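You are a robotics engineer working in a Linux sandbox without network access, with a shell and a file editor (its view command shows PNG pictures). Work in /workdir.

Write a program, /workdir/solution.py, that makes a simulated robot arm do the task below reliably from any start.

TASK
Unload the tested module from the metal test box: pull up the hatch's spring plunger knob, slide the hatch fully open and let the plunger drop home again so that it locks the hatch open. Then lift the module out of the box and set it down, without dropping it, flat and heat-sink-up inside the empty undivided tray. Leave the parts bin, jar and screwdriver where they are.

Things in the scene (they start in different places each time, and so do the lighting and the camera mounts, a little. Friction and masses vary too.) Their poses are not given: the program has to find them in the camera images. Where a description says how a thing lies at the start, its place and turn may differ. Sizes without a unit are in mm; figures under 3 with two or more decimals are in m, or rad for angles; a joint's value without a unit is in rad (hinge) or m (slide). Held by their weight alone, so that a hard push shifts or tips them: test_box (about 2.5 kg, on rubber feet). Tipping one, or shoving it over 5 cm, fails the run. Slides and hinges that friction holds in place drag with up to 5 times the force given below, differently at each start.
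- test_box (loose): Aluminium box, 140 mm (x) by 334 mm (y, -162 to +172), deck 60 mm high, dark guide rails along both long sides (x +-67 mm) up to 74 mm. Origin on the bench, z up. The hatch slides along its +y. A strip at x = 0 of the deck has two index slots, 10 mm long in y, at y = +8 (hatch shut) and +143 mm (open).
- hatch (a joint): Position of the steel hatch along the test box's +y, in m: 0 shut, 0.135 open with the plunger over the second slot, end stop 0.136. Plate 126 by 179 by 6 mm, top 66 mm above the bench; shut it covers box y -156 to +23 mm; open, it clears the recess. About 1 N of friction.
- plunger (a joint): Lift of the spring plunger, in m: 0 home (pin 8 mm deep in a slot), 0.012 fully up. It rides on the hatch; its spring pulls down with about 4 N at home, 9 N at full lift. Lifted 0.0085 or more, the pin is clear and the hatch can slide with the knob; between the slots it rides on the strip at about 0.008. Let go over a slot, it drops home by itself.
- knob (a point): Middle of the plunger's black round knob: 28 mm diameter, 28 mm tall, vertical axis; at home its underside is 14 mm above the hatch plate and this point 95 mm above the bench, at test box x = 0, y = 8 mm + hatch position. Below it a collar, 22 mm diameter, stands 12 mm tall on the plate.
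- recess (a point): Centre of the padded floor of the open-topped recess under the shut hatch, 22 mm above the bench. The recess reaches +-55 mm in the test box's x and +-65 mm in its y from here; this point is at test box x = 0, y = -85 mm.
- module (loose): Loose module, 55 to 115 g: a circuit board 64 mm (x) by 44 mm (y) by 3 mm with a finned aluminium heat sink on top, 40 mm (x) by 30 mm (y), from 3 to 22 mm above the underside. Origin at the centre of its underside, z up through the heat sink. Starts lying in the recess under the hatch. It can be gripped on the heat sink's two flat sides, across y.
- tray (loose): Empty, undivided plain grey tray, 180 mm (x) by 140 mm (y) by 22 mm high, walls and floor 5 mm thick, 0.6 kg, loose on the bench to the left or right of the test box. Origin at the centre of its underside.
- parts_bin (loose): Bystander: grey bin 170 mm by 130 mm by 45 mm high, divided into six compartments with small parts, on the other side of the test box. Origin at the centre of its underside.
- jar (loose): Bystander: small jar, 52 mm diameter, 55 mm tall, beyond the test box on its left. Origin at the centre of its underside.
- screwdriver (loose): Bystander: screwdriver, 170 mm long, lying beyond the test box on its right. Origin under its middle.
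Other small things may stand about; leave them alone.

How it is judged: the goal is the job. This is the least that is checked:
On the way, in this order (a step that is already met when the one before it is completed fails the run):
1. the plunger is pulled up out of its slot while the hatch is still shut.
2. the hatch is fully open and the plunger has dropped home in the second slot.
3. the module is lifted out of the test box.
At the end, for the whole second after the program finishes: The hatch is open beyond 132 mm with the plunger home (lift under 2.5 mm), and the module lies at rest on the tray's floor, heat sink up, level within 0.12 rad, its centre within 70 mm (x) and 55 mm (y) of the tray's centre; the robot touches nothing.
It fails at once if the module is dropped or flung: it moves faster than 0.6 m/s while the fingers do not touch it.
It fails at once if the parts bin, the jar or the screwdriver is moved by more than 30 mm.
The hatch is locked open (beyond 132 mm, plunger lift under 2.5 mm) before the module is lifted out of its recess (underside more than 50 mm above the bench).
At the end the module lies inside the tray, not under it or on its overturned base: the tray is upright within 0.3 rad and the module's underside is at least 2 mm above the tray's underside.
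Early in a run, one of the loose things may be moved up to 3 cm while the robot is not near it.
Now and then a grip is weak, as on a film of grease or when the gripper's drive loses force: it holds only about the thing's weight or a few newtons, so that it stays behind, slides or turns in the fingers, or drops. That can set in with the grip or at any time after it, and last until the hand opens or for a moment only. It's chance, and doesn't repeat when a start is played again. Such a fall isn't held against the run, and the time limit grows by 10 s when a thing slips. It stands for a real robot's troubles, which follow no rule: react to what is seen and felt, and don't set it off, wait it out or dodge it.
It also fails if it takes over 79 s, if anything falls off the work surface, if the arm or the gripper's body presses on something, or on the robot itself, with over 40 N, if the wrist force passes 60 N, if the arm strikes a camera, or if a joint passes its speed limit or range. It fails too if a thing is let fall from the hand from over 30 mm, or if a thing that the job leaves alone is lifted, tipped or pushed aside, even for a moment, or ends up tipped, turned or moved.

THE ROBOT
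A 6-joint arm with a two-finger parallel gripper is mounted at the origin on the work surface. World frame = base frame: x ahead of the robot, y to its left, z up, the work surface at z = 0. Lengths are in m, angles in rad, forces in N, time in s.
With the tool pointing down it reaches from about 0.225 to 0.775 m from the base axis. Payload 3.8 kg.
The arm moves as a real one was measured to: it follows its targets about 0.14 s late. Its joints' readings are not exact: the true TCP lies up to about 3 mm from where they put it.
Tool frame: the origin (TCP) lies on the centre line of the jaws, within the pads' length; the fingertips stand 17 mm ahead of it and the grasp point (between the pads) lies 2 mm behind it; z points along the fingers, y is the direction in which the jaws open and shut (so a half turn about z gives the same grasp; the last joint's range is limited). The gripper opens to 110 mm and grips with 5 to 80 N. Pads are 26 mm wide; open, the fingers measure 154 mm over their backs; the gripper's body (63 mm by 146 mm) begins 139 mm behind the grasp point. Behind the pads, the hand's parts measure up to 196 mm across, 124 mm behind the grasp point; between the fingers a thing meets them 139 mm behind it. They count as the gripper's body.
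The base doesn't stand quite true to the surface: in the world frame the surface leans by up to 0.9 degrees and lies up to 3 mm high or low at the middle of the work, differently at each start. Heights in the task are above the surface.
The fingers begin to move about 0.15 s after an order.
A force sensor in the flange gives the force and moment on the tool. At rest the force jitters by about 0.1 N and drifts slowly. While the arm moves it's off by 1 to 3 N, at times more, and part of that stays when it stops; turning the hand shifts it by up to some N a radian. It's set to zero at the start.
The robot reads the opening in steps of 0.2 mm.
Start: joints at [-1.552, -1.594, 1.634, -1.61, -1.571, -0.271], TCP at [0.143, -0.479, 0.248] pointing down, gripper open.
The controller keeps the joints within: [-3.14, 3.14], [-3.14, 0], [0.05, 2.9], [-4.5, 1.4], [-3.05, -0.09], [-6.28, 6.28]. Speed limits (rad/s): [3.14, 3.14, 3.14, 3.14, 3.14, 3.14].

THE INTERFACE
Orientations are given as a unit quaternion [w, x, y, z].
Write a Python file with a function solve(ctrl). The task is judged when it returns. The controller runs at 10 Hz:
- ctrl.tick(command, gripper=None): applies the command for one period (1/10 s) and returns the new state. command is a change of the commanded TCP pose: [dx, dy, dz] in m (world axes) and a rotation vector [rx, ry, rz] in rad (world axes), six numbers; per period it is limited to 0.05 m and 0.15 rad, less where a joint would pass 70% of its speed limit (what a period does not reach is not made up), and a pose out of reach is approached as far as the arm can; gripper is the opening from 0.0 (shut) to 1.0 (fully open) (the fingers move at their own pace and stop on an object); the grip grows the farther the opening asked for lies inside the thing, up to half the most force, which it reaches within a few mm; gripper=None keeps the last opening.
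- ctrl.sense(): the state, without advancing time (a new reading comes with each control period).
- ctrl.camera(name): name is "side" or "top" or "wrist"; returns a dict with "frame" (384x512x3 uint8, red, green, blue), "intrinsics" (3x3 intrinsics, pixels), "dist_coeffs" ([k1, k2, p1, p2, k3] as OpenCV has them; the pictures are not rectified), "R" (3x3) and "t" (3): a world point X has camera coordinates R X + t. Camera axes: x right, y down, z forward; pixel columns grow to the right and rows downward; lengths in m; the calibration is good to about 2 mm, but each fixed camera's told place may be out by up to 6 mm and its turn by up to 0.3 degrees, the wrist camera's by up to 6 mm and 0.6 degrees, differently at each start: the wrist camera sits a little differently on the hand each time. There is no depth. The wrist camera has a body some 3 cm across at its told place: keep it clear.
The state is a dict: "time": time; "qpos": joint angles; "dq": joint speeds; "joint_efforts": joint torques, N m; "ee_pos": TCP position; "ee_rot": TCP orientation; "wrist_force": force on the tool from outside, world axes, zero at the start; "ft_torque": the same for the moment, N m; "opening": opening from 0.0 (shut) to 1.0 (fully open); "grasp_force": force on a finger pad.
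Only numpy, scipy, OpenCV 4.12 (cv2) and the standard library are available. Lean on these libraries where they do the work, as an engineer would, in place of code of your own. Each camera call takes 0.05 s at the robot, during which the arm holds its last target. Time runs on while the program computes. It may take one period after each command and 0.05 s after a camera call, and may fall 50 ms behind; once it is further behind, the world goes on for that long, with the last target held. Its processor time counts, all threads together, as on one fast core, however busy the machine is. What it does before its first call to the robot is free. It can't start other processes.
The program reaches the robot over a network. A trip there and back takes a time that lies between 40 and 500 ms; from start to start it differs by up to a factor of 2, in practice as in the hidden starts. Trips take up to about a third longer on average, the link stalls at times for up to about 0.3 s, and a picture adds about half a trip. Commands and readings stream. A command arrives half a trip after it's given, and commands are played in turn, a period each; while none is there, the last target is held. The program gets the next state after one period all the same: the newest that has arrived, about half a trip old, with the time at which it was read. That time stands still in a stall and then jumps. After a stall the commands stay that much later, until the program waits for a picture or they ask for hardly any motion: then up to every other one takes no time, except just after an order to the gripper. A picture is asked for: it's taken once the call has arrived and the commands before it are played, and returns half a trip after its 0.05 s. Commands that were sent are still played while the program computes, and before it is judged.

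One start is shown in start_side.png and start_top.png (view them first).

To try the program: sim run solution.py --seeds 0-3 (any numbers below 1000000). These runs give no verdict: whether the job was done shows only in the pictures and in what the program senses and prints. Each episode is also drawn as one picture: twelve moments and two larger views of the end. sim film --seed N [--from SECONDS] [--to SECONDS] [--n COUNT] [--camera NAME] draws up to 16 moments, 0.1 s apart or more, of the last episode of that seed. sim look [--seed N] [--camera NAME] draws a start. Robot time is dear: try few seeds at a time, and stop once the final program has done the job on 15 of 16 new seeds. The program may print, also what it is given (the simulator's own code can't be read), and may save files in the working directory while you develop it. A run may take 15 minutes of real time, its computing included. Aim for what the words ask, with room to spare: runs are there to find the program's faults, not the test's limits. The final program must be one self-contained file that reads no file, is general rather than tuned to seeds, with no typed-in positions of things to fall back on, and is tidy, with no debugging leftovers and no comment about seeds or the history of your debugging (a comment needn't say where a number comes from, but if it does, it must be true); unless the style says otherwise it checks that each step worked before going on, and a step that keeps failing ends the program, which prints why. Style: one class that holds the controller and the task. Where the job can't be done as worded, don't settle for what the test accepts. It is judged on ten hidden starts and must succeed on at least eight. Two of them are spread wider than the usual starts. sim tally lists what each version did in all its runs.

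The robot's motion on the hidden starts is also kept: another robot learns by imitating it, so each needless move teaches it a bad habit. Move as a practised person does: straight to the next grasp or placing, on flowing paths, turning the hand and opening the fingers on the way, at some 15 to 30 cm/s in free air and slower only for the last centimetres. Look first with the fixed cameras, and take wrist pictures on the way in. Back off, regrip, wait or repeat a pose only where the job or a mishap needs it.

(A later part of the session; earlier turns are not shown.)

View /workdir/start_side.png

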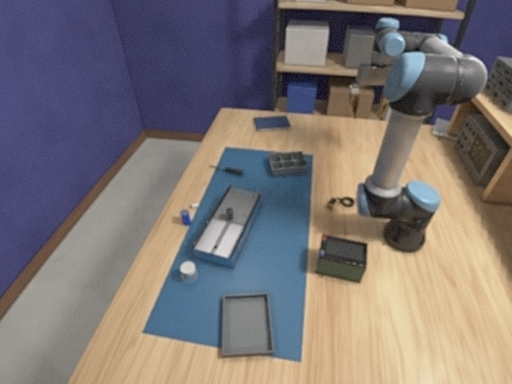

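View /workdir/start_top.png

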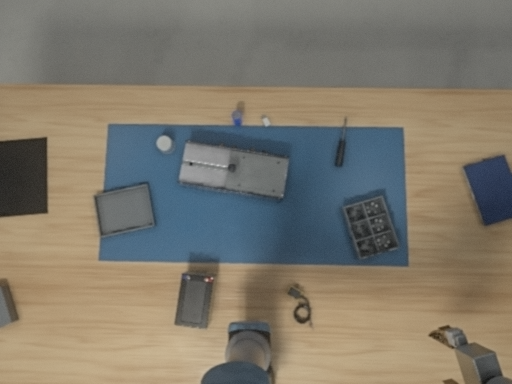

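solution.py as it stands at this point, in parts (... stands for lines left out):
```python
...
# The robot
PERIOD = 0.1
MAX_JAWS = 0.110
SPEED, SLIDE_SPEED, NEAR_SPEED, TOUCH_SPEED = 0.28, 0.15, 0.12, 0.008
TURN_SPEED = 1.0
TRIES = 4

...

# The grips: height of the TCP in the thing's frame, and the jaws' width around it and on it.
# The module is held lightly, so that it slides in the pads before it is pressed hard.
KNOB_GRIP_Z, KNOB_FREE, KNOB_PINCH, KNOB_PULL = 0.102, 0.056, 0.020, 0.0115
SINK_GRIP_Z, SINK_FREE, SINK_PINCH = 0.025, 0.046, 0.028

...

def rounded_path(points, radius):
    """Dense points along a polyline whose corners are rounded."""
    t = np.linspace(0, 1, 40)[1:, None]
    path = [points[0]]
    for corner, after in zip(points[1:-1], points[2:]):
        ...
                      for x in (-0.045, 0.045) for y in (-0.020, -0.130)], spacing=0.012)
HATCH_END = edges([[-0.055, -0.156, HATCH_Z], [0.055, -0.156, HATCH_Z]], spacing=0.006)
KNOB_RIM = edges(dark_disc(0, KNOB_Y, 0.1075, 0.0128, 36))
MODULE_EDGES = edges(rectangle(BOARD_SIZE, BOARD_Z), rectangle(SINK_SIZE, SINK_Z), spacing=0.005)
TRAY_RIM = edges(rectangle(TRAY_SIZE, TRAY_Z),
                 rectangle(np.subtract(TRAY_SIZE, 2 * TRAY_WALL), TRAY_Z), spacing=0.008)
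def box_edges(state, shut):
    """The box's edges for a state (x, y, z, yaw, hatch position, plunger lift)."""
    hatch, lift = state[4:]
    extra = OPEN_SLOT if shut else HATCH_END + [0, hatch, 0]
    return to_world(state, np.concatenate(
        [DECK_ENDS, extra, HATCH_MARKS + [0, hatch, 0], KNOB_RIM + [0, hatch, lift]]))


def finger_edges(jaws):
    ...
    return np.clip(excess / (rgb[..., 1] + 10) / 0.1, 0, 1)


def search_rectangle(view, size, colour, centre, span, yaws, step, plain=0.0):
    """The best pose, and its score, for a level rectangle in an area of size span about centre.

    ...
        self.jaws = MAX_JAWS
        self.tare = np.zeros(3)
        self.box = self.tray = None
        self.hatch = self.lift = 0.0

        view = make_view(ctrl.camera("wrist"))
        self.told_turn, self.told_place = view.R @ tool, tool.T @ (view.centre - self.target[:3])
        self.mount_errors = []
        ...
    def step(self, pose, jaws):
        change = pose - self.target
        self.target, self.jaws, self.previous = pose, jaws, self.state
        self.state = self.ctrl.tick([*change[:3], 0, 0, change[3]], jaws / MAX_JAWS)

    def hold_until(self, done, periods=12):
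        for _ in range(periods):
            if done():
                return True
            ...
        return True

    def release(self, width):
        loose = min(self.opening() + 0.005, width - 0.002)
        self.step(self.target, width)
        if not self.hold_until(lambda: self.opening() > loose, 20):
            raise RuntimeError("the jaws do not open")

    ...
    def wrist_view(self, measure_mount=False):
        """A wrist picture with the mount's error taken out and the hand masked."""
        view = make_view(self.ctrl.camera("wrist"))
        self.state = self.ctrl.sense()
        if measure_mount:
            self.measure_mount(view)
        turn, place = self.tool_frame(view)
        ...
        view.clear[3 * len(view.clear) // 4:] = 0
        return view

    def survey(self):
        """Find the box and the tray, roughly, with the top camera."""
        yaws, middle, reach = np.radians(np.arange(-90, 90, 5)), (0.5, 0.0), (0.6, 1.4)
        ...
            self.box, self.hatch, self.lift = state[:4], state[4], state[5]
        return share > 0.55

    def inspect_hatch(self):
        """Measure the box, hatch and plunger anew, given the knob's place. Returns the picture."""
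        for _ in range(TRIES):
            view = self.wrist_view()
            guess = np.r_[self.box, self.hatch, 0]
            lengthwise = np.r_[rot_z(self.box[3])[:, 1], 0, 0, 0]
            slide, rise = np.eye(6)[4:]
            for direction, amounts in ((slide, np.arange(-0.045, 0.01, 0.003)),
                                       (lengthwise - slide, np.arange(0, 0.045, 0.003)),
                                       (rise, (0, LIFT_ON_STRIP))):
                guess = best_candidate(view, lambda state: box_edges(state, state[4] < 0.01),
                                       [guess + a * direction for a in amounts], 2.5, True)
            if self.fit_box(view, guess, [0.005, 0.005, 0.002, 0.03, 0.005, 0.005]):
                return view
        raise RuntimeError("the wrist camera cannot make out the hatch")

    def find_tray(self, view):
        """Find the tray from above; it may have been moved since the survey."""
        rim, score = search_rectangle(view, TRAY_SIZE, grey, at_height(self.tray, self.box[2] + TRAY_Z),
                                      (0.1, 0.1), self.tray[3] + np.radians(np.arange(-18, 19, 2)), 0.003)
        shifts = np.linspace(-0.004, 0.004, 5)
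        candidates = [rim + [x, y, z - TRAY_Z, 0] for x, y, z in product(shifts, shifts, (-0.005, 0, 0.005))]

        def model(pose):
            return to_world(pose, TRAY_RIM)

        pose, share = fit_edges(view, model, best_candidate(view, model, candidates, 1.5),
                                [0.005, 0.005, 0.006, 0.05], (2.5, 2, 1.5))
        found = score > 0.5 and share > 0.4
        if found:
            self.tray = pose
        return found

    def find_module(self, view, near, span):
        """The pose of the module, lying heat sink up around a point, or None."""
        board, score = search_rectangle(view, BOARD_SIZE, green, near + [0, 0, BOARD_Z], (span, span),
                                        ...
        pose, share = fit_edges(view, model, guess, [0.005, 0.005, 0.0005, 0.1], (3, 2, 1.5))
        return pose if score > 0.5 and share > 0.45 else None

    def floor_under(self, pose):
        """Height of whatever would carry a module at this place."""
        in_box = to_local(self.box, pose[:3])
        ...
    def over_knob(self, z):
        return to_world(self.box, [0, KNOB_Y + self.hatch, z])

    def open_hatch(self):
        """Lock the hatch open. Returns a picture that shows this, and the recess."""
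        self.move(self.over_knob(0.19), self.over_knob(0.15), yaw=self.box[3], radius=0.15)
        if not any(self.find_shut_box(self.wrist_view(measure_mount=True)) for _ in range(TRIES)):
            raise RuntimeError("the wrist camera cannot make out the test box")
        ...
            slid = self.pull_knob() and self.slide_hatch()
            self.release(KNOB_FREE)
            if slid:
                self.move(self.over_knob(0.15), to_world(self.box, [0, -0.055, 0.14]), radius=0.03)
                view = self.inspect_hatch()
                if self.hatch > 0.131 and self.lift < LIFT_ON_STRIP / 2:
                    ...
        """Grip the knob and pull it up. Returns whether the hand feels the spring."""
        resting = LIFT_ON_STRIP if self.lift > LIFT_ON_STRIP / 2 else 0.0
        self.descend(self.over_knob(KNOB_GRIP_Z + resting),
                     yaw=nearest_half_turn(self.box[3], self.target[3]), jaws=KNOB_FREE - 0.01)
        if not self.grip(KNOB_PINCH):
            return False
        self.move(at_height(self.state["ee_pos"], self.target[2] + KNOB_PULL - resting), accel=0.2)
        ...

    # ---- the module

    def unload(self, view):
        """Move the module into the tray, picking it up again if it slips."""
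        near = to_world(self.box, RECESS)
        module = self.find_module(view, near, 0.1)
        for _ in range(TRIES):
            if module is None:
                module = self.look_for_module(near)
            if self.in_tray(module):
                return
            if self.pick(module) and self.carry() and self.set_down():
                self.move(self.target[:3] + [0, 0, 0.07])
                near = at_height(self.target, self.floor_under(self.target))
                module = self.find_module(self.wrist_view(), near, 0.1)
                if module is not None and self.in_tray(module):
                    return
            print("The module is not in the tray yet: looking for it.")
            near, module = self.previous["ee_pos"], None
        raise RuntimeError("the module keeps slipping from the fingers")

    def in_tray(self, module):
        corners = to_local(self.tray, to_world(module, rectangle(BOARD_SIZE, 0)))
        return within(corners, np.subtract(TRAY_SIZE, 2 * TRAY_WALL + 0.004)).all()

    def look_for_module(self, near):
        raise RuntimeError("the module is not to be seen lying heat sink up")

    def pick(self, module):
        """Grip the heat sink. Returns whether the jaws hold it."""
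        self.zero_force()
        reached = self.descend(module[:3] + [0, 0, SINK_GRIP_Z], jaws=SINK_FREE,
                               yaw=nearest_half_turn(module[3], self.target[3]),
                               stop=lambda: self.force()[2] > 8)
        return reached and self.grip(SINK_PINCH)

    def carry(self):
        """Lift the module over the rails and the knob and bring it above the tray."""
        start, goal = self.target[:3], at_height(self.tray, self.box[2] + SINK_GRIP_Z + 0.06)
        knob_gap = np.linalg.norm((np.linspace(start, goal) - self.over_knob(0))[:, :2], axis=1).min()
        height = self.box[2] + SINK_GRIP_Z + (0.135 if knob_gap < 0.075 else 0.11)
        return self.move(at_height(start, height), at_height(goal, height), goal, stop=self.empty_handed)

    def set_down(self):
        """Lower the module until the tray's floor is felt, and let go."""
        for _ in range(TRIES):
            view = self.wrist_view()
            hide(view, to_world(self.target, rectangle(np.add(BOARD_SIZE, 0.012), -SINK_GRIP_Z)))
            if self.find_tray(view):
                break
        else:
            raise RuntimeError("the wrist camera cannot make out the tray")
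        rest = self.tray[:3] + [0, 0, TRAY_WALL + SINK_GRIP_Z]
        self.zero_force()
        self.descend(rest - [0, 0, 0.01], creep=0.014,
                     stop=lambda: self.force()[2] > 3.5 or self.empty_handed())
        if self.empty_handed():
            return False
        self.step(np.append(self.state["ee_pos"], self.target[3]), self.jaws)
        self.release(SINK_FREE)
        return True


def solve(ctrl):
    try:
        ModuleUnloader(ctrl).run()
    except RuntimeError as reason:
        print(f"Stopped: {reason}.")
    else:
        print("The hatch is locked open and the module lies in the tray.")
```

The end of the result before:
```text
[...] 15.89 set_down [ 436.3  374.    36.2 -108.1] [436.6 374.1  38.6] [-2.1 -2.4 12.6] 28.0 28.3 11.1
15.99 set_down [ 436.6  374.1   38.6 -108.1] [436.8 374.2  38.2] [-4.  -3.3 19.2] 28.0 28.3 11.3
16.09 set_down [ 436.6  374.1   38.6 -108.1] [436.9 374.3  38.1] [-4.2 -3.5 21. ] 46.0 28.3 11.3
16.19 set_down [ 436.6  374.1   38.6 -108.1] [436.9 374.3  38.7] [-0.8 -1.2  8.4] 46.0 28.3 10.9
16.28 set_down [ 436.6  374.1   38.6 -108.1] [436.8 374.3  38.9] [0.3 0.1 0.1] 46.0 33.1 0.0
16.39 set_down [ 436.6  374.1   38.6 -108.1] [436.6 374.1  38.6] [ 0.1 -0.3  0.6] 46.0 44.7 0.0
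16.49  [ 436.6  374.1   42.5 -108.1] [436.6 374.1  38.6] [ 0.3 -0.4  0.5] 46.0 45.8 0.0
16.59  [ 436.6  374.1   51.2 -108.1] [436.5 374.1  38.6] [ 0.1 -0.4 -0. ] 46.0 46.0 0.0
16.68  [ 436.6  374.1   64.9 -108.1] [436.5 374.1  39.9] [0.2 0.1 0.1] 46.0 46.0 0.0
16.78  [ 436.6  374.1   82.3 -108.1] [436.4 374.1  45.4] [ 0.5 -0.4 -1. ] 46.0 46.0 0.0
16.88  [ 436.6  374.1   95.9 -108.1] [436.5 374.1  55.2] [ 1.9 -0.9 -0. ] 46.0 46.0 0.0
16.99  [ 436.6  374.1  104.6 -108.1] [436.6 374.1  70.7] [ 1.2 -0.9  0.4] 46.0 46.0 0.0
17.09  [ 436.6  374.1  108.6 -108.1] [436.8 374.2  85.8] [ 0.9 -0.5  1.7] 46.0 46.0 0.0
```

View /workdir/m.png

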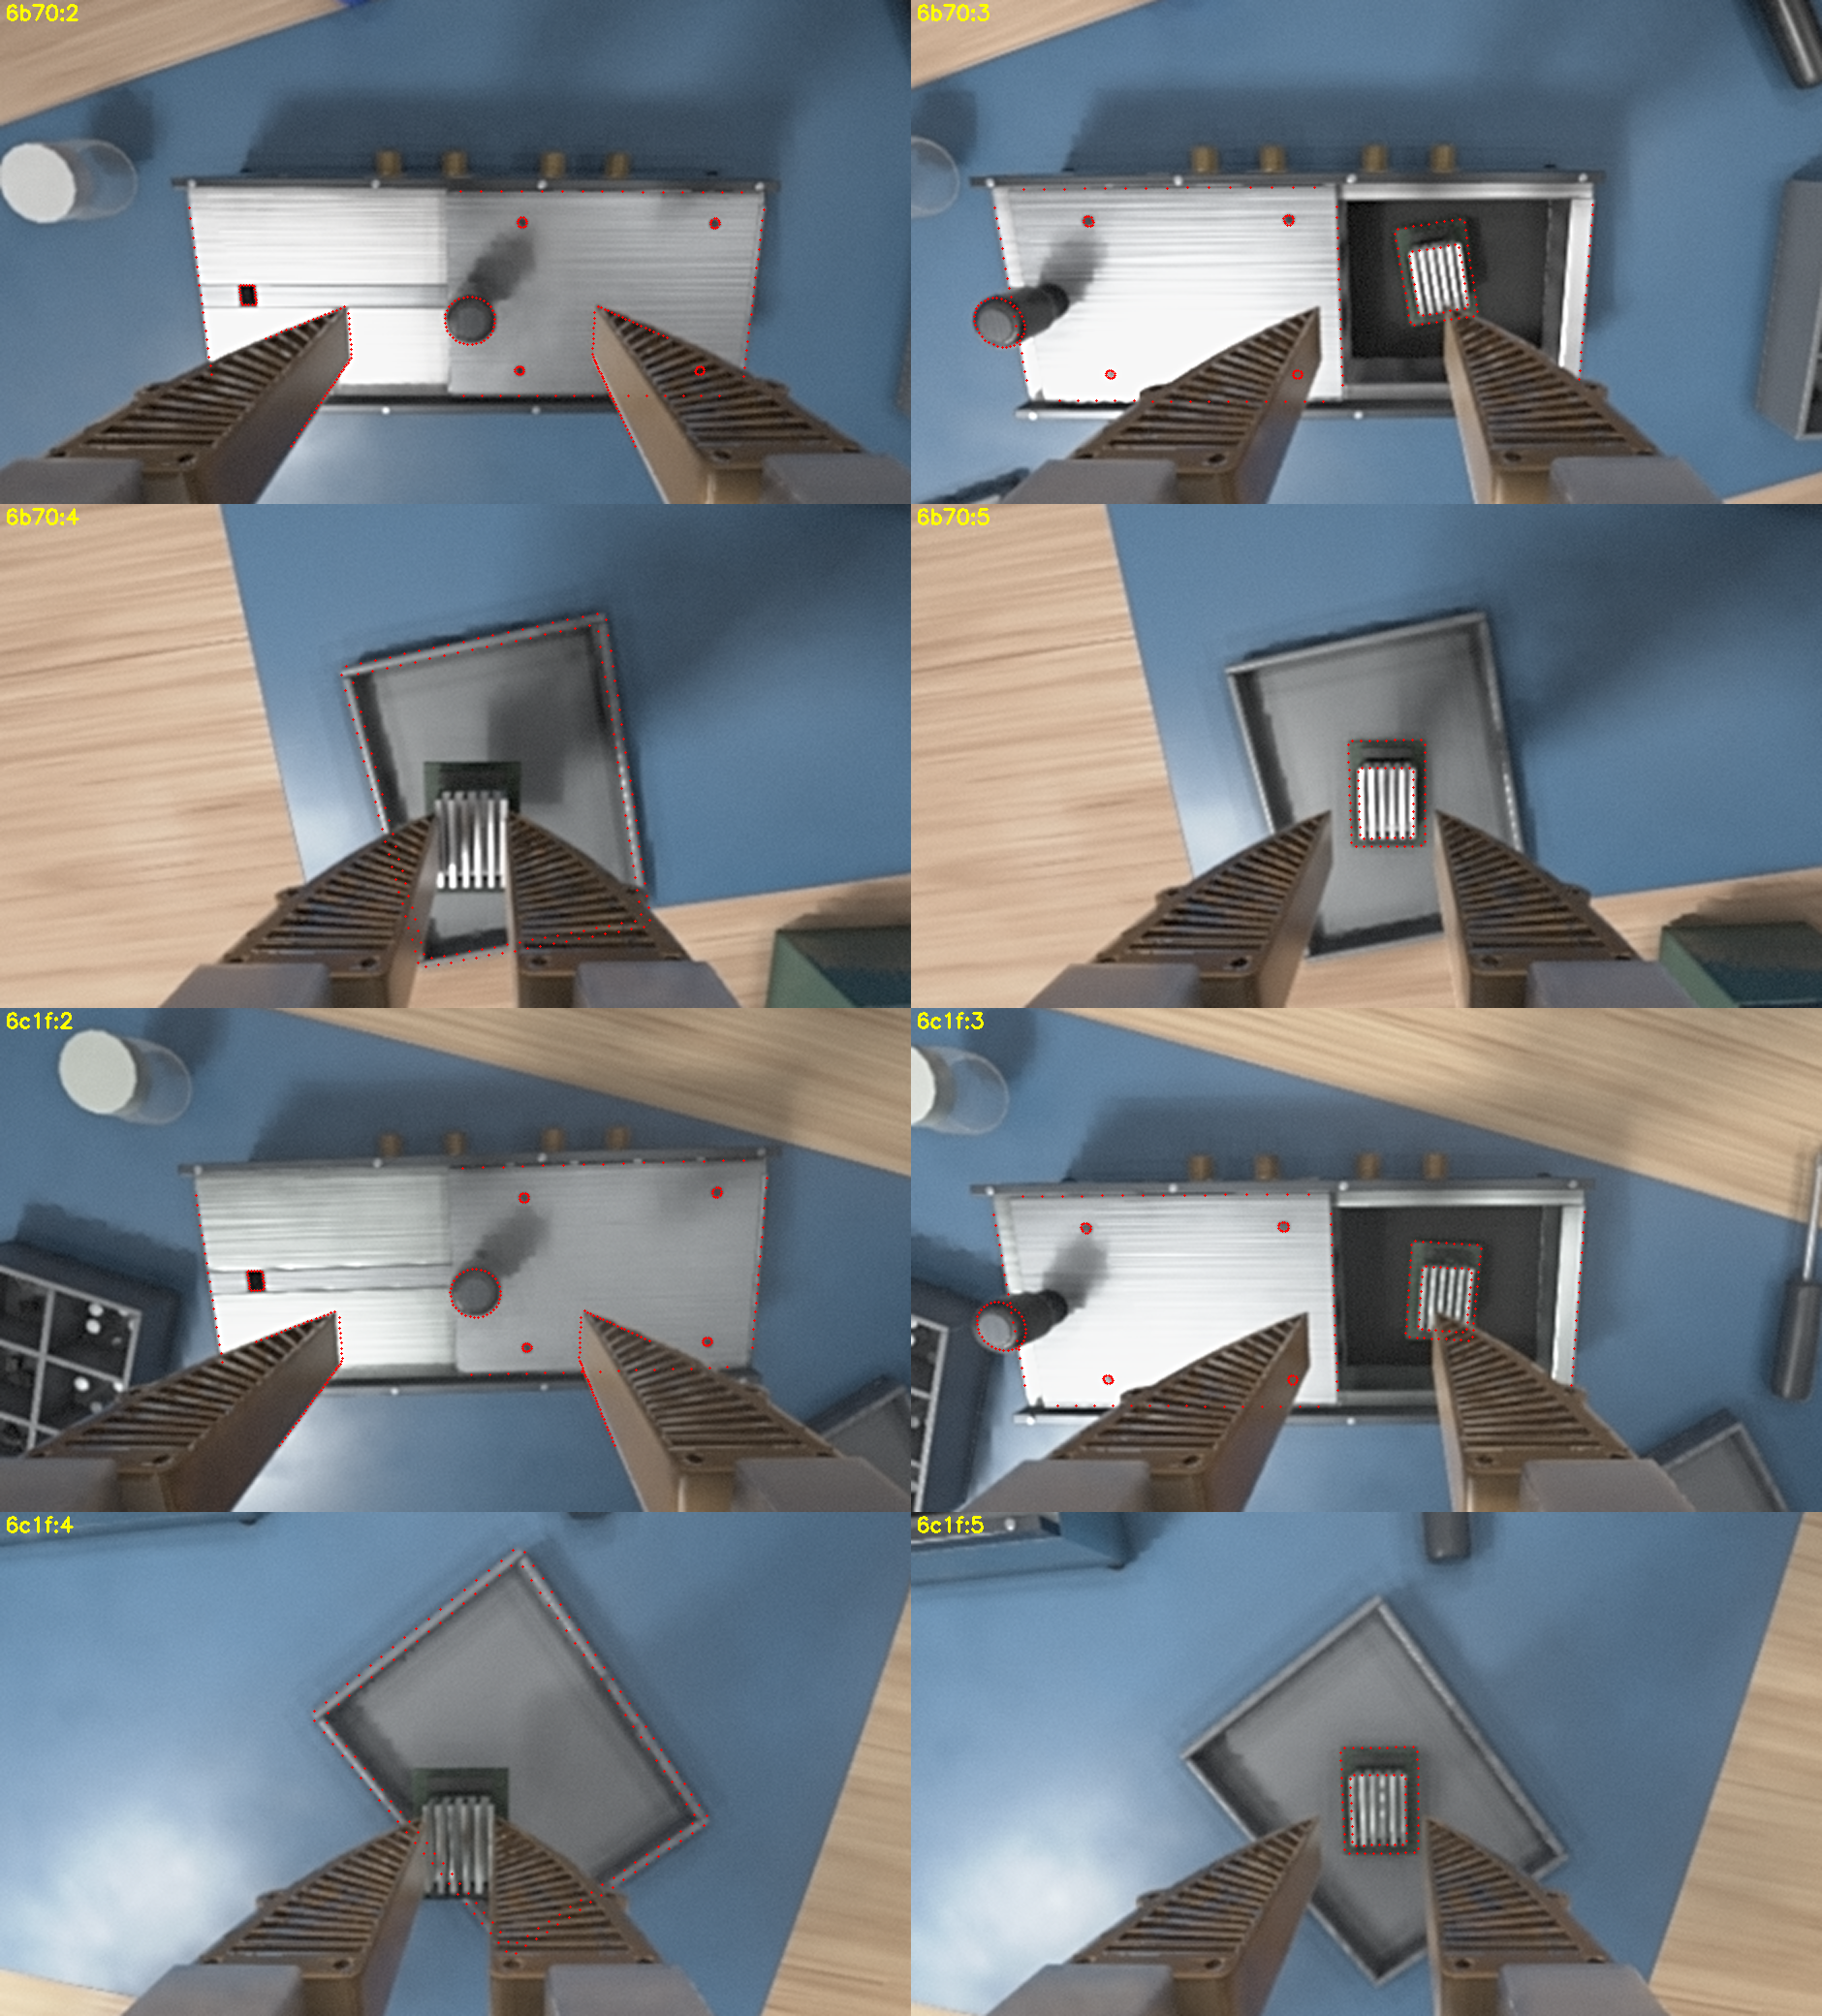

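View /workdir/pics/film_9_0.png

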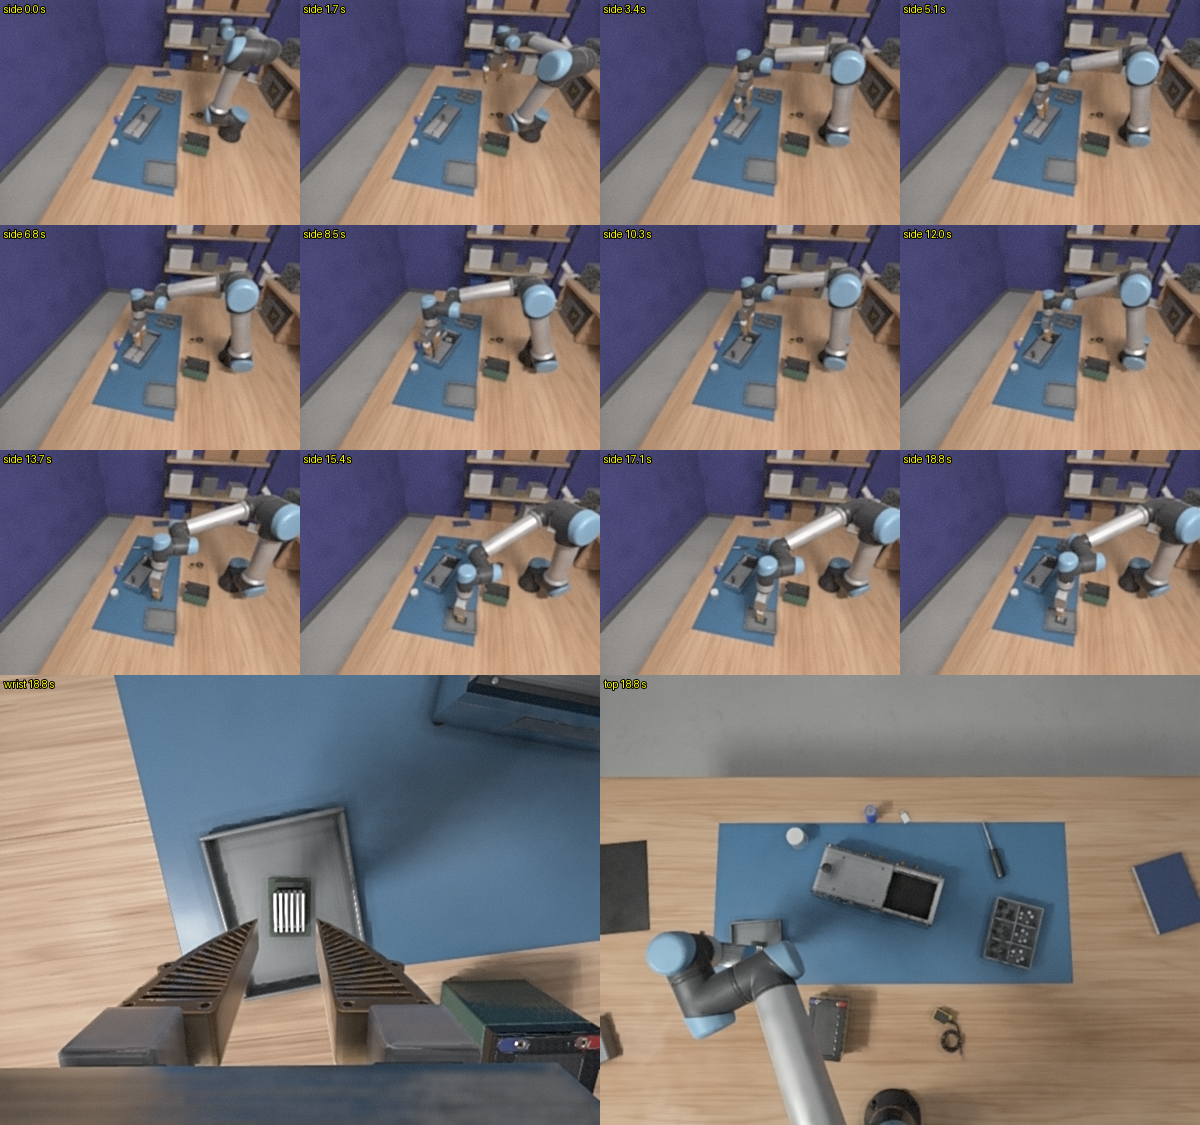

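```bash
cd /workdir; cat > ed.py <<'E'
s=open('solution.py').read()
def rep(a,b):
    global s
    assert s.count(a)==1,a
    s=s.replace(a,b)
def between(a,b,new):
    global s
    i=s.index(a);j=s.index(b,i);s=s[:i]+new+s[j:]
rep("0.12, 0.008\n","0.12, 0.005\n")
rep("np.linspace(0, 1, 40)","np.linspace(0, 1, 200)")
rep('''MODULE_EDGES =''','''KNOB_FAR_RIM = KNOB_RIM[KNOB_RIM[..., 1].mean(1) > KNOB_Y]
MODULE_EDGES =''')
rep('''    extra = OPEN_SLOT if shut else HATCH_END + [0, hatch, 0]
    return to_world(state, np.concatenate(
        [DECK_ENDS, extra, HATCH_MARKS + [0, hatch, 0], KNOB_RIM + [0, hatch, lift]]))
''','''    extra, knob = (OPEN_SLOT, KNOB_RIM) if shut else (HATCH_END + [0, hatch, 0], KNOB_FAR_RIM)
    return to_world(state, np.concatenate(
        [DECK_ENDS, extra, HATCH_MARKS + [0, hatch, 0], knob + [0, hatch, lift]]))


def module_points(state, points=MODULE_EDGES):
    """Points of the module for a state (x, y, z, yaw, lean about x, lean about y)."""
    return to_world(state, points @ cv2.Rodrigues(np.append(state[4:], 0))[0].T)
''')
rep('''def search_rectangle(''','''def shows_fins(view, state):
    """Whether stripes run along the top of a module's heat sink."""
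    x, y = np.meshgrid(np.linspace(-0.012, 0.012, 13), np.linspace(-0.014, 0.014, 29))
    pixels = project(view, module_points(state, np.dstack([x, y, np.full_like(x, SINK_Z)])))
    across = sample(view.rgb, pixels).mean((1, 2))
    return abs(np.diff(across, 2)).mean() > 0.1 * across.mean()


def search_rectangle(''')
between("    def inspect_hatch","    def find_tray",'''    def inspect_hatch(self):
        """Measure the box, hatch and plunger after the knob was handled. Returns the picture.

        The knob may have stayed behind the hand, and the box may have come along with it.
        """
        slide, rise = np.eye(6)[4:]
        shove = np.r_[rot_z(self.box[3])[:, 1], 0, 0, 0] - slide
        for _ in range(TRIES):
            view = self.wrist_view()
            guess = np.r_[self.box, self.hatch, 0]
            for direction, amounts in ((slide, np.arange(-0.045, 0.01, 0.003)),
                                       (shove, np.arange(0, 0.045, 0.003)),
                                       (rise, (0, LIFT_ON_STRIP))):
                guess = best_candidate(view, lambda state: box_edges(state, state[4] < 0.01),
                                       [guess + a * direction for a in amounts], 2.5, True)
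            if self.fit_box(view, guess, [0.005, 0.005, 0.002, 0.03, 0.005, 0.005]):
                self.measure_lift(view)
                return view
            if self.find_shut_box(view):
                return view
        raise RuntimeError("the wrist camera cannot make out the hatch")

    def measure_lift(self, view):
        """Read the plunger's lift from the knob's outline, whatever the colour behind it."""
        def model(lift):
            return to_world(self.box, KNOB_FAR_RIM + [0, self.hatch, lift])

        self.lift = best_candidate(view, model, np.arange(-0.003, 0.0115, 0.0005), 1)

''')
between("    def find_module","    def floor_under",'''    def find_module(self, view, near, span, fallen=False):
        """The pose of the module, lying heat sink up around a point, or None.

        A fallen module may lean on something, so its height and lean are fitted too.
        """
        board, _ = search_rectangle(view, BOARD_SIZE, green, near + [0, 0, BOARD_Z], (span, span),
                                    np.radians(np.arange(-90, 90, 5)), 0.002)
        sight = board[:3] - view.centre
        board[:3] += sight * (self.floor_under(board) + BOARD_Z - board[2]) / sight[2]
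        shifts, leans = np.linspace(-0.004, 0.004, 5), (0, -0.3, 0.3) if fallen else (0,)
        guess = best_candidate(view, module_points, [
            np.r_[board + [x, y, -BOARD_Z, 0], a, b] for x, y, a, b in product(shifts, shifts, leans, leans)], 1.5)
        height, lean = (0.01, 0.2) if fallen else (0.0003, 0.005)
        state, share = fit_edges(view, module_points, guess, [0.005, 0.005, height, 0.1, lean, lean],
                                 (3, 2, 1.5))
        if share < 0.45 or not shows_fins(view, state):
            return None
        sink_middle = np.array([0, 0, (BOARD_Z + SINK_Z) / 2])
        return np.append(module_points(state, sink_middle) - sink_middle, state[3])

''')
rep('''    def survey(self):''','''    def viewpoint(self, point):
        """A place for the hand from which the wrist camera sees a low point past the fingers."""
        return at_height(point - 0.02 * rot_z(self.target[3])[:, 0], self.box[2] + 0.14)

    def survey(self):''')
rep("self.move(self.over_knob(0.15), to_world(self.box, [0, -0.055, 0.14]), radius=0.03)","self.move(self.over_knob(0.155), self.viewpoint(to_world(self.box, RECESS + [0, 0.03, 0])))")
between("    def unload(","    def in_tray",'''    def unload(self, view):
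        """Move the module into the tray, picking it up again if it slips."""
        recess = to_world(self.box, RECESS)
        module = self.find_module(view, recess, 0.1)
        if module is None:
            module = self.look_for_module(recess)
        for attempt in range(TRIES):
            if self.pick(module, by_feel=attempt > 0) and self.carry() and self.set_down():
                floor = at_height(self.target, self.floor_under(self.target))
                self.move(self.target[:3] + [0, 0, 0.07])
                module = self.find_module(self.wrist_view(), floor, 0.1)
                if module is not None and self.in_tray(module):
                    return
            print("The module has slipped: looking for it.")
            module = self.look_for_module(self.last_held)
            if self.in_tray(module):
                return
        raise RuntimeError("the module keeps slipping from the fingers")

''')
rep('''        self.hatch = self.lift = 0.0
''','''        self.hatch = self.lift = 0.0
        self.last_held = self.target[:3]
''')
rep('''jaws / MAX_JAWS)
''','''jaws / MAX_JAWS)
        if not self.empty_handed():
            self.last_held = np.array(self.state["ee_pos"])
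''')
between("    def look_for_module","def solve(",'''    def look_for_module(self, near):
        """Search around a point, then along the way it was carried. Ends above the module."""
        recess = to_world(self.box, RECESS)
        for spot in near, (recess + self.tray[:3]) / 2, recess, self.tray[:3]:
            self.fly_over(spot)
            view = self.wrist_view()
            for floor in self.floor_under(spot), self.box[2], self.box[2] + HATCH_Z:
                module = self.find_module(view, at_height(spot, floor), 0.24, fallen=True)
                if module is not None and np.linalg.norm((module[:3] - spot)[:2]) > 0.035:
                    self.fly_over(module[:3])
                    view = self.wrist_view()
                    module = self.find_module(view, module[:3], 0.06, fallen=True)
                if module is not None:
                    if np.linalg.norm((module - self.tray)[:2]) < 0.15:
                        self.find_tray(view)
                    return module
        raise RuntimeError("the module is nowhere to be seen lying heat sink up")

    def fly_over(self, point):
        goal = self.viewpoint(point)
        self.move(at_height(self.target, max(goal[2], self.target[2])), goal, jaws=SINK_FREE)

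    def pick(self, module, by_feel):
        """Grip the heat sink, feeling for the board if asked. Returns whether the jaws hold it."""
        self.last_held = module[:3]
        self.zero_force()
        if not self.descend(module[:3] + [0, 0, SINK_GRIP_Z], jaws=SINK_FREE,
                            yaw=nearest_half_turn(module[3], self.box_facing()),
                            creep=0.006 if by_feel else 0.0, stop=lambda: self.force()[2] > 8):
            self.move(self.state["ee_pos"] + np.array([0, 0, 0.003]))
        if self.grip(SINK_PINCH):
            return True
        self.release(SINK_FREE)
        return False

    def carry(self):
        """Lift the module over the rails and the knob to above the tray. False if it is lost."""
        goal = at_height(self.tray, self.box[2] + SINK_GRIP_Z + 0.06)
        for _ in range(TRIES):
            start = self.target[:3]
            knob_gap = np.linalg.norm((np.linspace(start, goal) - self.over_knob(0))[:, :2], axis=1).min()
            height = self.box[2] + SINK_GRIP_Z + (0.14 if knob_gap < 0.075 else 0.11)
            if self.move(at_height(start, height), at_height(goal, height), goal, stop=self.empty_handed):
                return True
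            self.settle()
            if self.empty_handed():
                return False
        raise RuntimeError("the grip on the module keeps giving way")

    def set_down(self):
        """Lower the module until the tray's floor is felt, and let go. False if it is lost."""
        for _ in range(TRIES):
            view = self.wrist_view()
            hide(view, to_world(self.target, rectangle(np.add(BOARD_SIZE, 0.012), -SINK_GRIP_Z)))
            if self.find_tray(view):
                break
        else:
            raise RuntimeError("the wrist camera cannot make out the tray")

        def landed():
            return self.state["wrist_force"][2] - self.tare[2] > 4.5

        lowest = self.tray[:3] + [0, 0, TRAY_WALL + SINK_GRIP_Z - 0.015]
        self.zero_force()
        for _ in range(TRIES):
            self.descend(lowest, creep=0.0185, stop=lambda: landed() or self.empty_handed())
            self.settle()
            if self.empty_handed():
                return False
            if landed() and self.state["ee_pos"][2] < lowest[2] + 0.035:
                self.release(SINK_FREE)
                return True
        raise RuntimeError("the tray's floor is not felt where it should be")


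''')
rep('''    def open_hatch(self):''','''    def box_facing(self):
        """The hand's yaw for jaws that open along the box."""
        return nearest_half_turn(self.box[3], 0.0)

    def open_hatch(self):''')
rep("yaw=self.box[3], radius=0.15","yaw=self.box_facing(), radius=0.15")
rep('''resting),
                     yaw=nearest_half_turn(self.box[3], self.target[3]), jaws=KNOB_FREE - 0.01)''','''resting), yaw=self.box_facing(), jaws=KNOB_FREE)''')
rep("0.102, 0.056,","0.102, 0.052,")
rep('''        loose = min(self.opening() + 0.005, width - 0.002)
        self.step(self.target, width)
''','''        """Open the jaws, and stop pressing down on whatever has halted the hand."""
        loose = min(self.opening() + 0.005, width - 0.002)
        self.step(self.target + [0, 0, max(0.0, self.state["ee_pos"][2] - self.target[2]), 0], width)
''')
rep("        self.state = self.ctrl.sense()\n","        self.state = self.previous = self.ctrl.sense()\n")
open('solution.py','w').write(s)
E
python3 ed.py; cat >> dbg.py <<'E'
_ml=ModuleUnloader.measure_lift
def _m(self,v):
    _ml(self,v);print(' LIFT %.1f'%(self.lift*1e3),np.array([np.tanh(2*scan_edges(v,to_world(self.box,KNOB_FAR_RIM+[0,self.hatch,l/1e3]),1,False)[2]).sum() for l in range(-3,12)]))
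ModuleUnloader.measure_lift=_m
E
cat > faults.py <<'E'

# ---- dev: make the program's own motions fall short, to exercise its checks
_n=[0]
_sl=ModuleUnloader.slide_hatch
def _s(self):
    _n[0]+=1
    if _n[0]==1: self.hatch+=0.004
    return _sl(self)
ModuleUnloader.slide_hatch=_s
E
cat solution.py dbg.py > dev.py; cat dev.py faults.py > devf.py; sim run devf.py --seeds 3-4;  sim run dev.py --seeds 5-8
```

```text
seed 3: ran (19.58 s, 0.57 s of it while the program computed)
  peaks (forces smoothed over 0.04 s; joint_speed as a share of its limit): {'wrist_N': 11.08, 'joint_speed': 0.2}
  printed:
     fit measure_mount [ 0.5 -0.1 -2.8 -1.4  1.9 -1.2] 0.92
     search survey [584.  -42.   60.   87.3] 1.60
     search survey [ 536.   450.    22.  1396.3] 1.48
     fit measure_mount [ 1.4  0.8 -0.3 -0.7 -0.  -0.6] 0.97
     search find_shut_box [584.  -42.   66.   52.4] 1.14
     fit fit_box [586.  -45.   -0.9  67.   -0.2  -0.2] 0.92
    4.9 grip True ee [585.5 -37.2 101.1] d [-0.   0.1  0. ] F [-0.1  0.9  0.3] 24.4 40.0
    5.6 pull_knob True ee [585.2 -37.1 111.2] d [-0.2  0.  -1.4] F [ 2.6 -0.9 -8.6] 24.4 40.0
    7.7 slide_hatch True ee [576.9  93.8 111.2] d [ 0.3 -1.2 -0.4] F [ 6.4 -2.3 -8.3] 24.4 40.0
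     fit fit_box [584.3 -44.8  -0.7  72.9 134.5  -0.8] 0.94
     LIFT -1.5 [ 8.8 16.5 16.9 14.   7.   5.5  6.8  4.8  2.4  2.   2.8  2.7  2.2  2.2  2.5]
     search find_module [ 584.5 -129.6   24.3 -174.5] 0.74
     fit find_module [ 584.7 -130.5   21.3 -169.7    0.     0.1] 0.73
    11.7 grip True ee [ 584.7 -130.5   46.3] d [-0. -0.  0.] F [ 0.   0.3 -0.1] 28.3 11.8
    14.9 carry True ee [535.9 449.6 105.3] d [-0.1 -0.4 21. ] F [-0.1  0.6 -1.8] 28.3 11.9
     search find_tray [ 554.   447.    21.3 1431.2] 1.09
     fit find_tray [ 553.9  448.5    0.  1419.3] 0.97
    17.2 set_down True ee [553.9 448.5  30.9] d [ 0.  0. -0.] F [-0.6  1.   2. ] 44.5 0.0
     search find_module [ 553.9  448.5    8.  -174.5] 1.00
     fit find_module [ 553.6  448.5    5.  -168.5    0.2   -0.7] 0.99
    The hatch is locked open and the module lies in the tray.
    log b49d
seed 4: ran (35.98 s, 0.35 s of it while the program computed)
  peaks (forces smoothed over 0.04 s; joint_speed as a share of its limit): {'wrist_N': 18.56, 'joint_speed': 0.22}
  printed:
     fit measure_mount [-0.3  0.1  5.5  0.   1.8 -2.8] 0.97
     search survey [ 542.    12.    60.  -261.8] 1.59
     search survey [  626.   -324.     22.  -1396.3] 1.43
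     fit measure_mount [-0.2  0.2  5.1  2.1  0.4 -2.1] 0.80
     search find_shut_box [ 539.    12.    66.  -226.9] 1.13
     fit fit_box [ 540.1    7.3    4.1 -231.     0.2   -0.3] 0.97
    5.3 grip True ee [542.   15.5 106.1] d [0.  0.2 0. ] F [0.2 1.4 0.1] 24.4 40.0
    6.2 pull_knob True ee [541.9  15.5 116.2] d [-0.1  0.1 -1.5] F [ 3.3  0.6 -8. ] 24.4 40.0
    8.5 slide_hatch True ee [572.1 142.9 116. ] d [-0.1 -1.1 -0.6] F [ 4.4 -4.4 -8.2] 24.4 40.0
     fit fit_box [ 537.6    8.8    4.3 -226.6  129.5    6.1] 0.92
     LIFT 5.5 [ 8.   7.7  8.3  7.7  7.5  9.6 11.7 12.1 17.  16.5 13.4  4.5  6.6  6.8  4.7]
    The hatch is not locked open yet: gripping the knob again.
     fit fit_box [ 541.5    8.8    5.2 -224.8  129.7    1.9] 0.96
     LIFT 1.5 [ 9.4 13.6 14.6 17.6 17.6 17.5 17.5 16.6 16.4  7.9  7.9  7.2  7.5  6.7  4.8]
    13.6 grip True ee [572.1 143.  107.3] d [-0. -0.  0.] F [ 0.  -0.3  0.5] 24.4 40.0
    14.9 pull_knob True ee [570.9 142.6 116.9] d [-1.2 -0.4 -1.8] F [  0.5  -3.3 -19. ] 24.4 40.0
    16.0 slide_hatch True ee [572.4 148.9 115.9] d [-1.2 -0.4 -1.8] F [  0.1  -4.2 -18.2] 24.4 40.0
     fit fit_box [ 538.    15.3    4.4 -224.3  129.6    6. ] 0.93
     LIFT 6.0 [ 7.4  7.4  8.9  9.7 11.4 10.2  9.8 10.8 15.9 16.6 13.8  3.3  4.6  4.5  3. ]
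    The hatch is not locked open yet: gripping the knob again.
     fit fit_box [ 542.1   15.4    5.2 -221.6  129.8    1.7] 0.97
     LIFT 1.0 [10.4 12.5 15.5 17.5 17.6 17.5 17.5 17.2 17.   8.8  6.8  6.9  5.9  4.2  4.6]
    21.0 grip True ee [572.3 149.8 107.2] d [-0. -0.  0.] F [ 0.  -0.   0.4] 24.4 40.0
    22.3 pull_knob True ee [571.2 149.3 116.9] d [-1.2 -0.4 -1.8] F [  0.4  -2.9 -18. ] 24.4 40.0
    23.5 slide_hatch True ee [572.5 155.6 115.9] d [-1.2 -0.5 -1.8] F [  0.3  -3.9 -18. ] 24.4 40.0
     fit fit_box [ 538.7   21.7    4.4 -220.8  129.8    6. ] 0.95
     LIFT 6.0 [ 5.9  7.3  7.1  8.2  8.1  8.9 10.5 10.9 14.5 16.2 13.2  3.8  5.5  7.5  4.7]
    The hatch is not locked open yet: gripping the knob again.
     fit fit_box [ 542.6   21.7    5.1 -218.6  130.     2.1] 0.97
     LIFT 0.5 [10.1 10.6 15.5 17.5 17.5 17.5 17.3 16.5 16.4 10.8  7.9  6.8  5.9  5.1  4.6]
    28.4 grip True ee [572.6 156.5 107.1] d [-0. -0.  0.] F [-0.1 -0.2  0.2] 24.4 40.0
    29.7 pull_knob True ee [571.4 156.  116.8] d [-1.2 -0.4 -1.8] F [  0.7  -2.1 -18.7] 24.4 40.0
    30.9 slide_hatch True ee [572.7 162.1 115.8] d [-1.2 -0.5 -1.8] F [  0.6  -2.2 -18.8] 24.4 40.0
     fit fit_box [ 539.2   27.9    4.4 -218.4  129.8    6. ] 0.95
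     LIFT 5.5 [ 7.5  7.7  7.7  6.6  7.7  9.2 10.8 10.9 15.4 15.7 13.4  3.9  4.1  4.8  4.8]
    The hatch is not locked open yet: gripping the knob again.
     fit fit_box [ 543.2   27.9    5.2 -214.9  130.2    1.7] 0.99
     LIFT 0.5 [10.2 11.6 16.5 17.6 17.5 17.5 17.4 17.1 13.7  7.8  8.   7.   6.4  5.5  4.1]
    Stopped: the hatch does not lock open.
    log c67e
seed 3 drawn, picture: /workdir/pics/film_11_3.png
seed 4 drawn, picture: /workdir/pics/film_11_4.png
2 run
seed 5: ran (19.68 s, 0.56 s of it while the program computed)
  peaks (forces smoothed over 0.04 s; joint_speed as a share of its limit): {'wrist_N': 12.95, 'joint_speed': 0.2}
  printed:
     fit measure_mount [-3.4 -1.3  3.4  0.9  1.5  1.8] 1.00
     search survey [ 668.    30.    60.  -261.8] 1.59
     search survey [ 440.  -294.    22.  -872.7] 1.39
     fit measure_mount [-2.7 -0.3  6.1 -1.4 -1.1 -1.7] 0.89
     search find_shut_box [ 668.    30.    66.  -226.9] 1.12
     fit fit_box [ 667.7   25.6    2.2 -232.4   -0.8   -0.3] 1.00
    5.8 grip True ee [669.5  33.  104.2] d [0.1 0.4 0. ] F [ 0.3  2.5 -0. ] 24.2 40.0
    6.6 pull_knob True ee [669.4  33.2 114.7] d [-0.1  0.1 -1. ] F [ 2.4  2.1 -7.7] 24.2 40.0
    8.8 slide_hatch True ee [701.2 165.5 114.1] d [ 0.2 -0.9 -0.6] F [ 5.7 -1.2 -6.7] 24.2 40.0
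     fit fit_box [ 666.2   26.     2.6 -231.6  134.9   -0.5] 0.85
     LIFT -0.5 [14.9 14.7 17.7 17.5  6.5  4.7  4.3  3.2  2.9  3.2  2.4  2.5  3.   2.7  3.1]
     search find_module [ 652.7  -58.7   27.6 -349.1] 0.71
     fit find_module [ 652.3  -59.9   24.6 -302.9   -0.3    0.4] 0.70
    12.9 grip True ee [652.3 -59.9  49.6] d [0. 0. 0.] F [ 0.1  0.1 -0.1] 28.3 9.9
    14.9 carry True ee [ 444.2 -290.   114.5] d [ 4.2  4.  26.9] F [ 0.2 -1.4 -0. ] 28.3 10.2
     search find_tray [ 419.  -288.    24.6 -802.9] 0.77
     fit find_tray [ 417.2 -284.4   -2.6 -827.5] 0.94
    17.2 set_down True ee [ 417.3 -284.5   29.2] d [ 0.  -0.1 -0.1] F [-0.1  0.6  6.2] 41.5 0.0
     search find_module [ 415.2 -284.4    5.4 -349.1] 0.90
     fit find_module [ 416.  -285.6    2.4 -300.    -0.1    0.3] 0.87
    The hatch is locked open and the module lies in the tray.
    log ae55
seed 6: ran (21.39 s, 0.56 s of it while the program computed)
  peaks (forces smoothed over 0.04 s; joint_speed as a share of its limit): {'wrist_N': 18.94, 'joint_speed': 0.21}
  printed:
     fit measure_mount [ 1.4 -1.5 -3.  -1.3  1.2 -1.2] 0.97
     search survey [560.   18.   60.  -87.3] 1.52
     search survey [452. 450.  22.   0.] 1.46
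     fit measure_mount [ 1.3 -1.5 -3.3 -1.5  2.  -2.2] 0.94
     search find_shut_box [557.   18.   66.  -52.4] 1.13
     fit fit_box [559.5  12.6   3.8 -54.8  -0.2  -0.3] 0.88
    5.4 grip True ee [559.9  20.5 105.8] d [0.  0.1 0. ] F [-0.3  1.   0.5] 24.4 40.0
    6.2 pull_knob True ee [559.8  20.6 116.4] d [-0.1  0.1 -0.9] F [ 3.5  0.9 -8.3] 24.4 40.0
    8.4 slide_hatch True ee [567.3 155.7 115.7] d [-0.1 -1.1 -0.6] F [ 4.  -3.1 -8.1] 24.4 40.0
     fit fit_box [556.4  14.2   4.2 -52.6 133.9  -1.1] 0.92
     LIFT -2.0 [ 9.  16.9 15.9 13.3  3.7  6.1  6.4  4.6  3.9  3.5  2.   2.3  2.1  1.5  1.7]
     search find_module [ 560.   -68.7   29.2 -174.5] 0.81
     fit find_module [ 560.4  -68.7   26.2 -176.1   -0.3    0.2] 0.92
    12.6 grip True ee [560.4 -68.7  51.2] d [0. 0. 0.] F [ 0.1 -0.3  0.5] 28.3 11.8
    15.6 carry True ee [455.  438.5 152.4] d [  3.  -11.5  63.2] F [-0.7  1.4  0. ] 28.3 12.0
     search find_tray [473.  453.   26.2  34.9] 1.06
     fit find_tray [472.9 452.6   6.1  41. ] 0.94
    18.9 set_down True ee [473.  452.7  35.3] d [ 0.1  0.1 -0. ] F [-0.5  0.4  5.9] 42.1 0.0
     search find_module [ 474.9  452.6   14.1 -174.5] 0.97
     fit find_module [ 473.   453.2   11.1 -176.8    0.     0.4] 0.99
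    The hatch is locked open and the module lies in the tray.
    log e539
seed 7: ran (20.02 s, 0.55 s of it while the program computed)
  peaks (forces smoothed over 0.04 s; joint_speed as a share of its limit): {'wrist_N': 15.64, 'joint_speed': 0.21}
  printed:
     fit measure_mount [ 1.5  1.1 -1.9 -0.1  1.1 -0.6] 0.97
     search survey [ 590.    30.    60.  -174.5] 1.63
     search survey [ 404.  -420.    22.   872.7] 1.40
     fit measure_mount [ 2.4  1.8  1.  -0.2  0.8 -2.6] 0.97
     search find_shut_box [ 584.    30.    66.  -139.6] 1.14
     fit fit_box [ 583.2   24.2    2.6 -141.2   -0.7   -0.3] 0.93
    5.5 grip True ee [584.2  31.4 104.6] d [-0.  0.  0.] F [-0.4  0.1  0. ] 24.4 40.0
    6.3 pull_knob True ee [584.   31.4 115.2] d [-0.2 -0.  -1. ] F [ 2.2 -0.1 -8.9] 24.4 40.0
    8.5 slide_hatch True ee [603.6 165.9 114.6] d [ 0.1 -1.2 -0.5] F [ 5.8 -4.  -8.7] 24.4 40.0
     fit fit_box [ 580.9   25.6    3.  -135.3  134.2   -0.6] 0.92
     LIFT -1.0 [11.2 14.1 17.9 17.7  4.5  3.4  5.   3.9  2.3  2.   2.6  3.4  3.3  2.9  2.3]
     search find_module [567.5 -52.6  28.   87.3] 0.61
     fit find_module [567.6 -52.2  25.1  83.1  -0.3  -0.1] 0.86
    12.6 grip True ee [567.5 -52.2  50.1] d [-0. -0.  0.] F [-0.3  0.1  0.2] 28.4 11.2
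    14.9 carry True ee [ 414.7 -397.4  132.5] d [10.7 22.6 44.4] F [-1.5 -0.1  0.9] 28.3 11.7
     search find_tray [ 389.  -432.    25.   907.6] 0.87
     fit find_tray [ 387.4 -430.6   -4.6  901.4] 1.00
    17.5 set_down True ee [ 387.5 -430.7   26.5] d [ 0.1 -0.1 -0.1] F [-0.5  0.9  5.5] 40.6 0.0
     search find_module [ 385.4 -430.6    3.4   87.3] 0.92
     fit find_module [ 386.1 -431.4    0.5   84.    -0.     0.6] 1.00
    The hatch is locked open and the module lies in the tray.
    log b1dc
seed 8: ran (20.93 s, 0.57 s of it while the program computed)
  peaks (forces smoothed over 0.04 s; joint_speed as a share of its limit): {'wrist_N': 17.68, 'joint_speed': 0.22}
  printed:
     fit measure_mount [ 2.2  2.2 -1.4  2.   0.8  1.4] 0.95
     search survey [542.   54.   60.  174.5] 1.61
     search survey [392.  294.   22.  523.6] 1.44
     fit measure_mount [3.8 1.7 6.7 2.1 0.3 0.8] 0.81
     search find_shut_box [542.   60.   66.  209.4] 1.11
     fit fit_box [546.3  55.1   3.4 186.2   0.6  -0.2] 0.94
    5.7 grip True ee [544.6  64.  105.4] d [-0.1  0.4  0. ] F [-0.1  3.6  0.5] 24.2 40.0
    6.5 pull_knob True ee [544.5  64.1 115.9] d [-0.2  0.2 -1. ] F [ 3.2  0.6 -8.7] 24.2 40.0
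    8.7 slide_hatch True ee [519.8 196.  115.4] d [ 0.3 -1.4 -0.4] F [ 4.1 -4.4 -8.2] 24.2 40.0
     fit fit_box [544.2  55.    2.9 191.1 134.7  -1.1] 0.97
     LIFT -1.0 [10.7 16.9 18.  13.9  3.3  4.2  5.   3.1  3.   1.9  1.7  1.9  2.   1.5  1.5]
     search find_module [566.3 -28.5  27.9  87.3] 0.85
     fit find_module [565.8 -29.   25.   99.   -0.1   0.3] 0.78
    13.0 grip True ee [565.8 -29.   50. ] d [-0.  0.  0.] F [0.4 0.6 0.4] 28.6 9.2
    15.4 carry True ee [398.  284.7 149.6] d [ 6.  -9.3 61.7] F [-0.4  2.5  0.2] 28.3 11.0
     search find_tray [410.  303.   24.9 523.6] 1.12
     fit find_tray [408.5 303.1   2.9 532. ] 0.91
    18.3 set_down True ee [408.7 303.2  32.6] d [ 0.2  0.1 -0.1] F [-1.2 -0.2  7.1] 39.5 0.0
     search find_module [408.5 303.1  10.9  87.3] 1.13
     fit find_module [408.9 302.6   7.9  98.9   0.2  -0.2] 0.83
    The hatch is locked open and the module lies in the tray.
    log 0378
seed 5 drawn, picture: /workdir/pics/film_15_5.png
seed 6 drawn, picture: /workdir/pics/film_15_6.png
seed 7 drawn, picture: /workdir/pics/film_15_7.png
seed 8 drawn, picture: /workdir/pics/film_15_8.png
4 run
```

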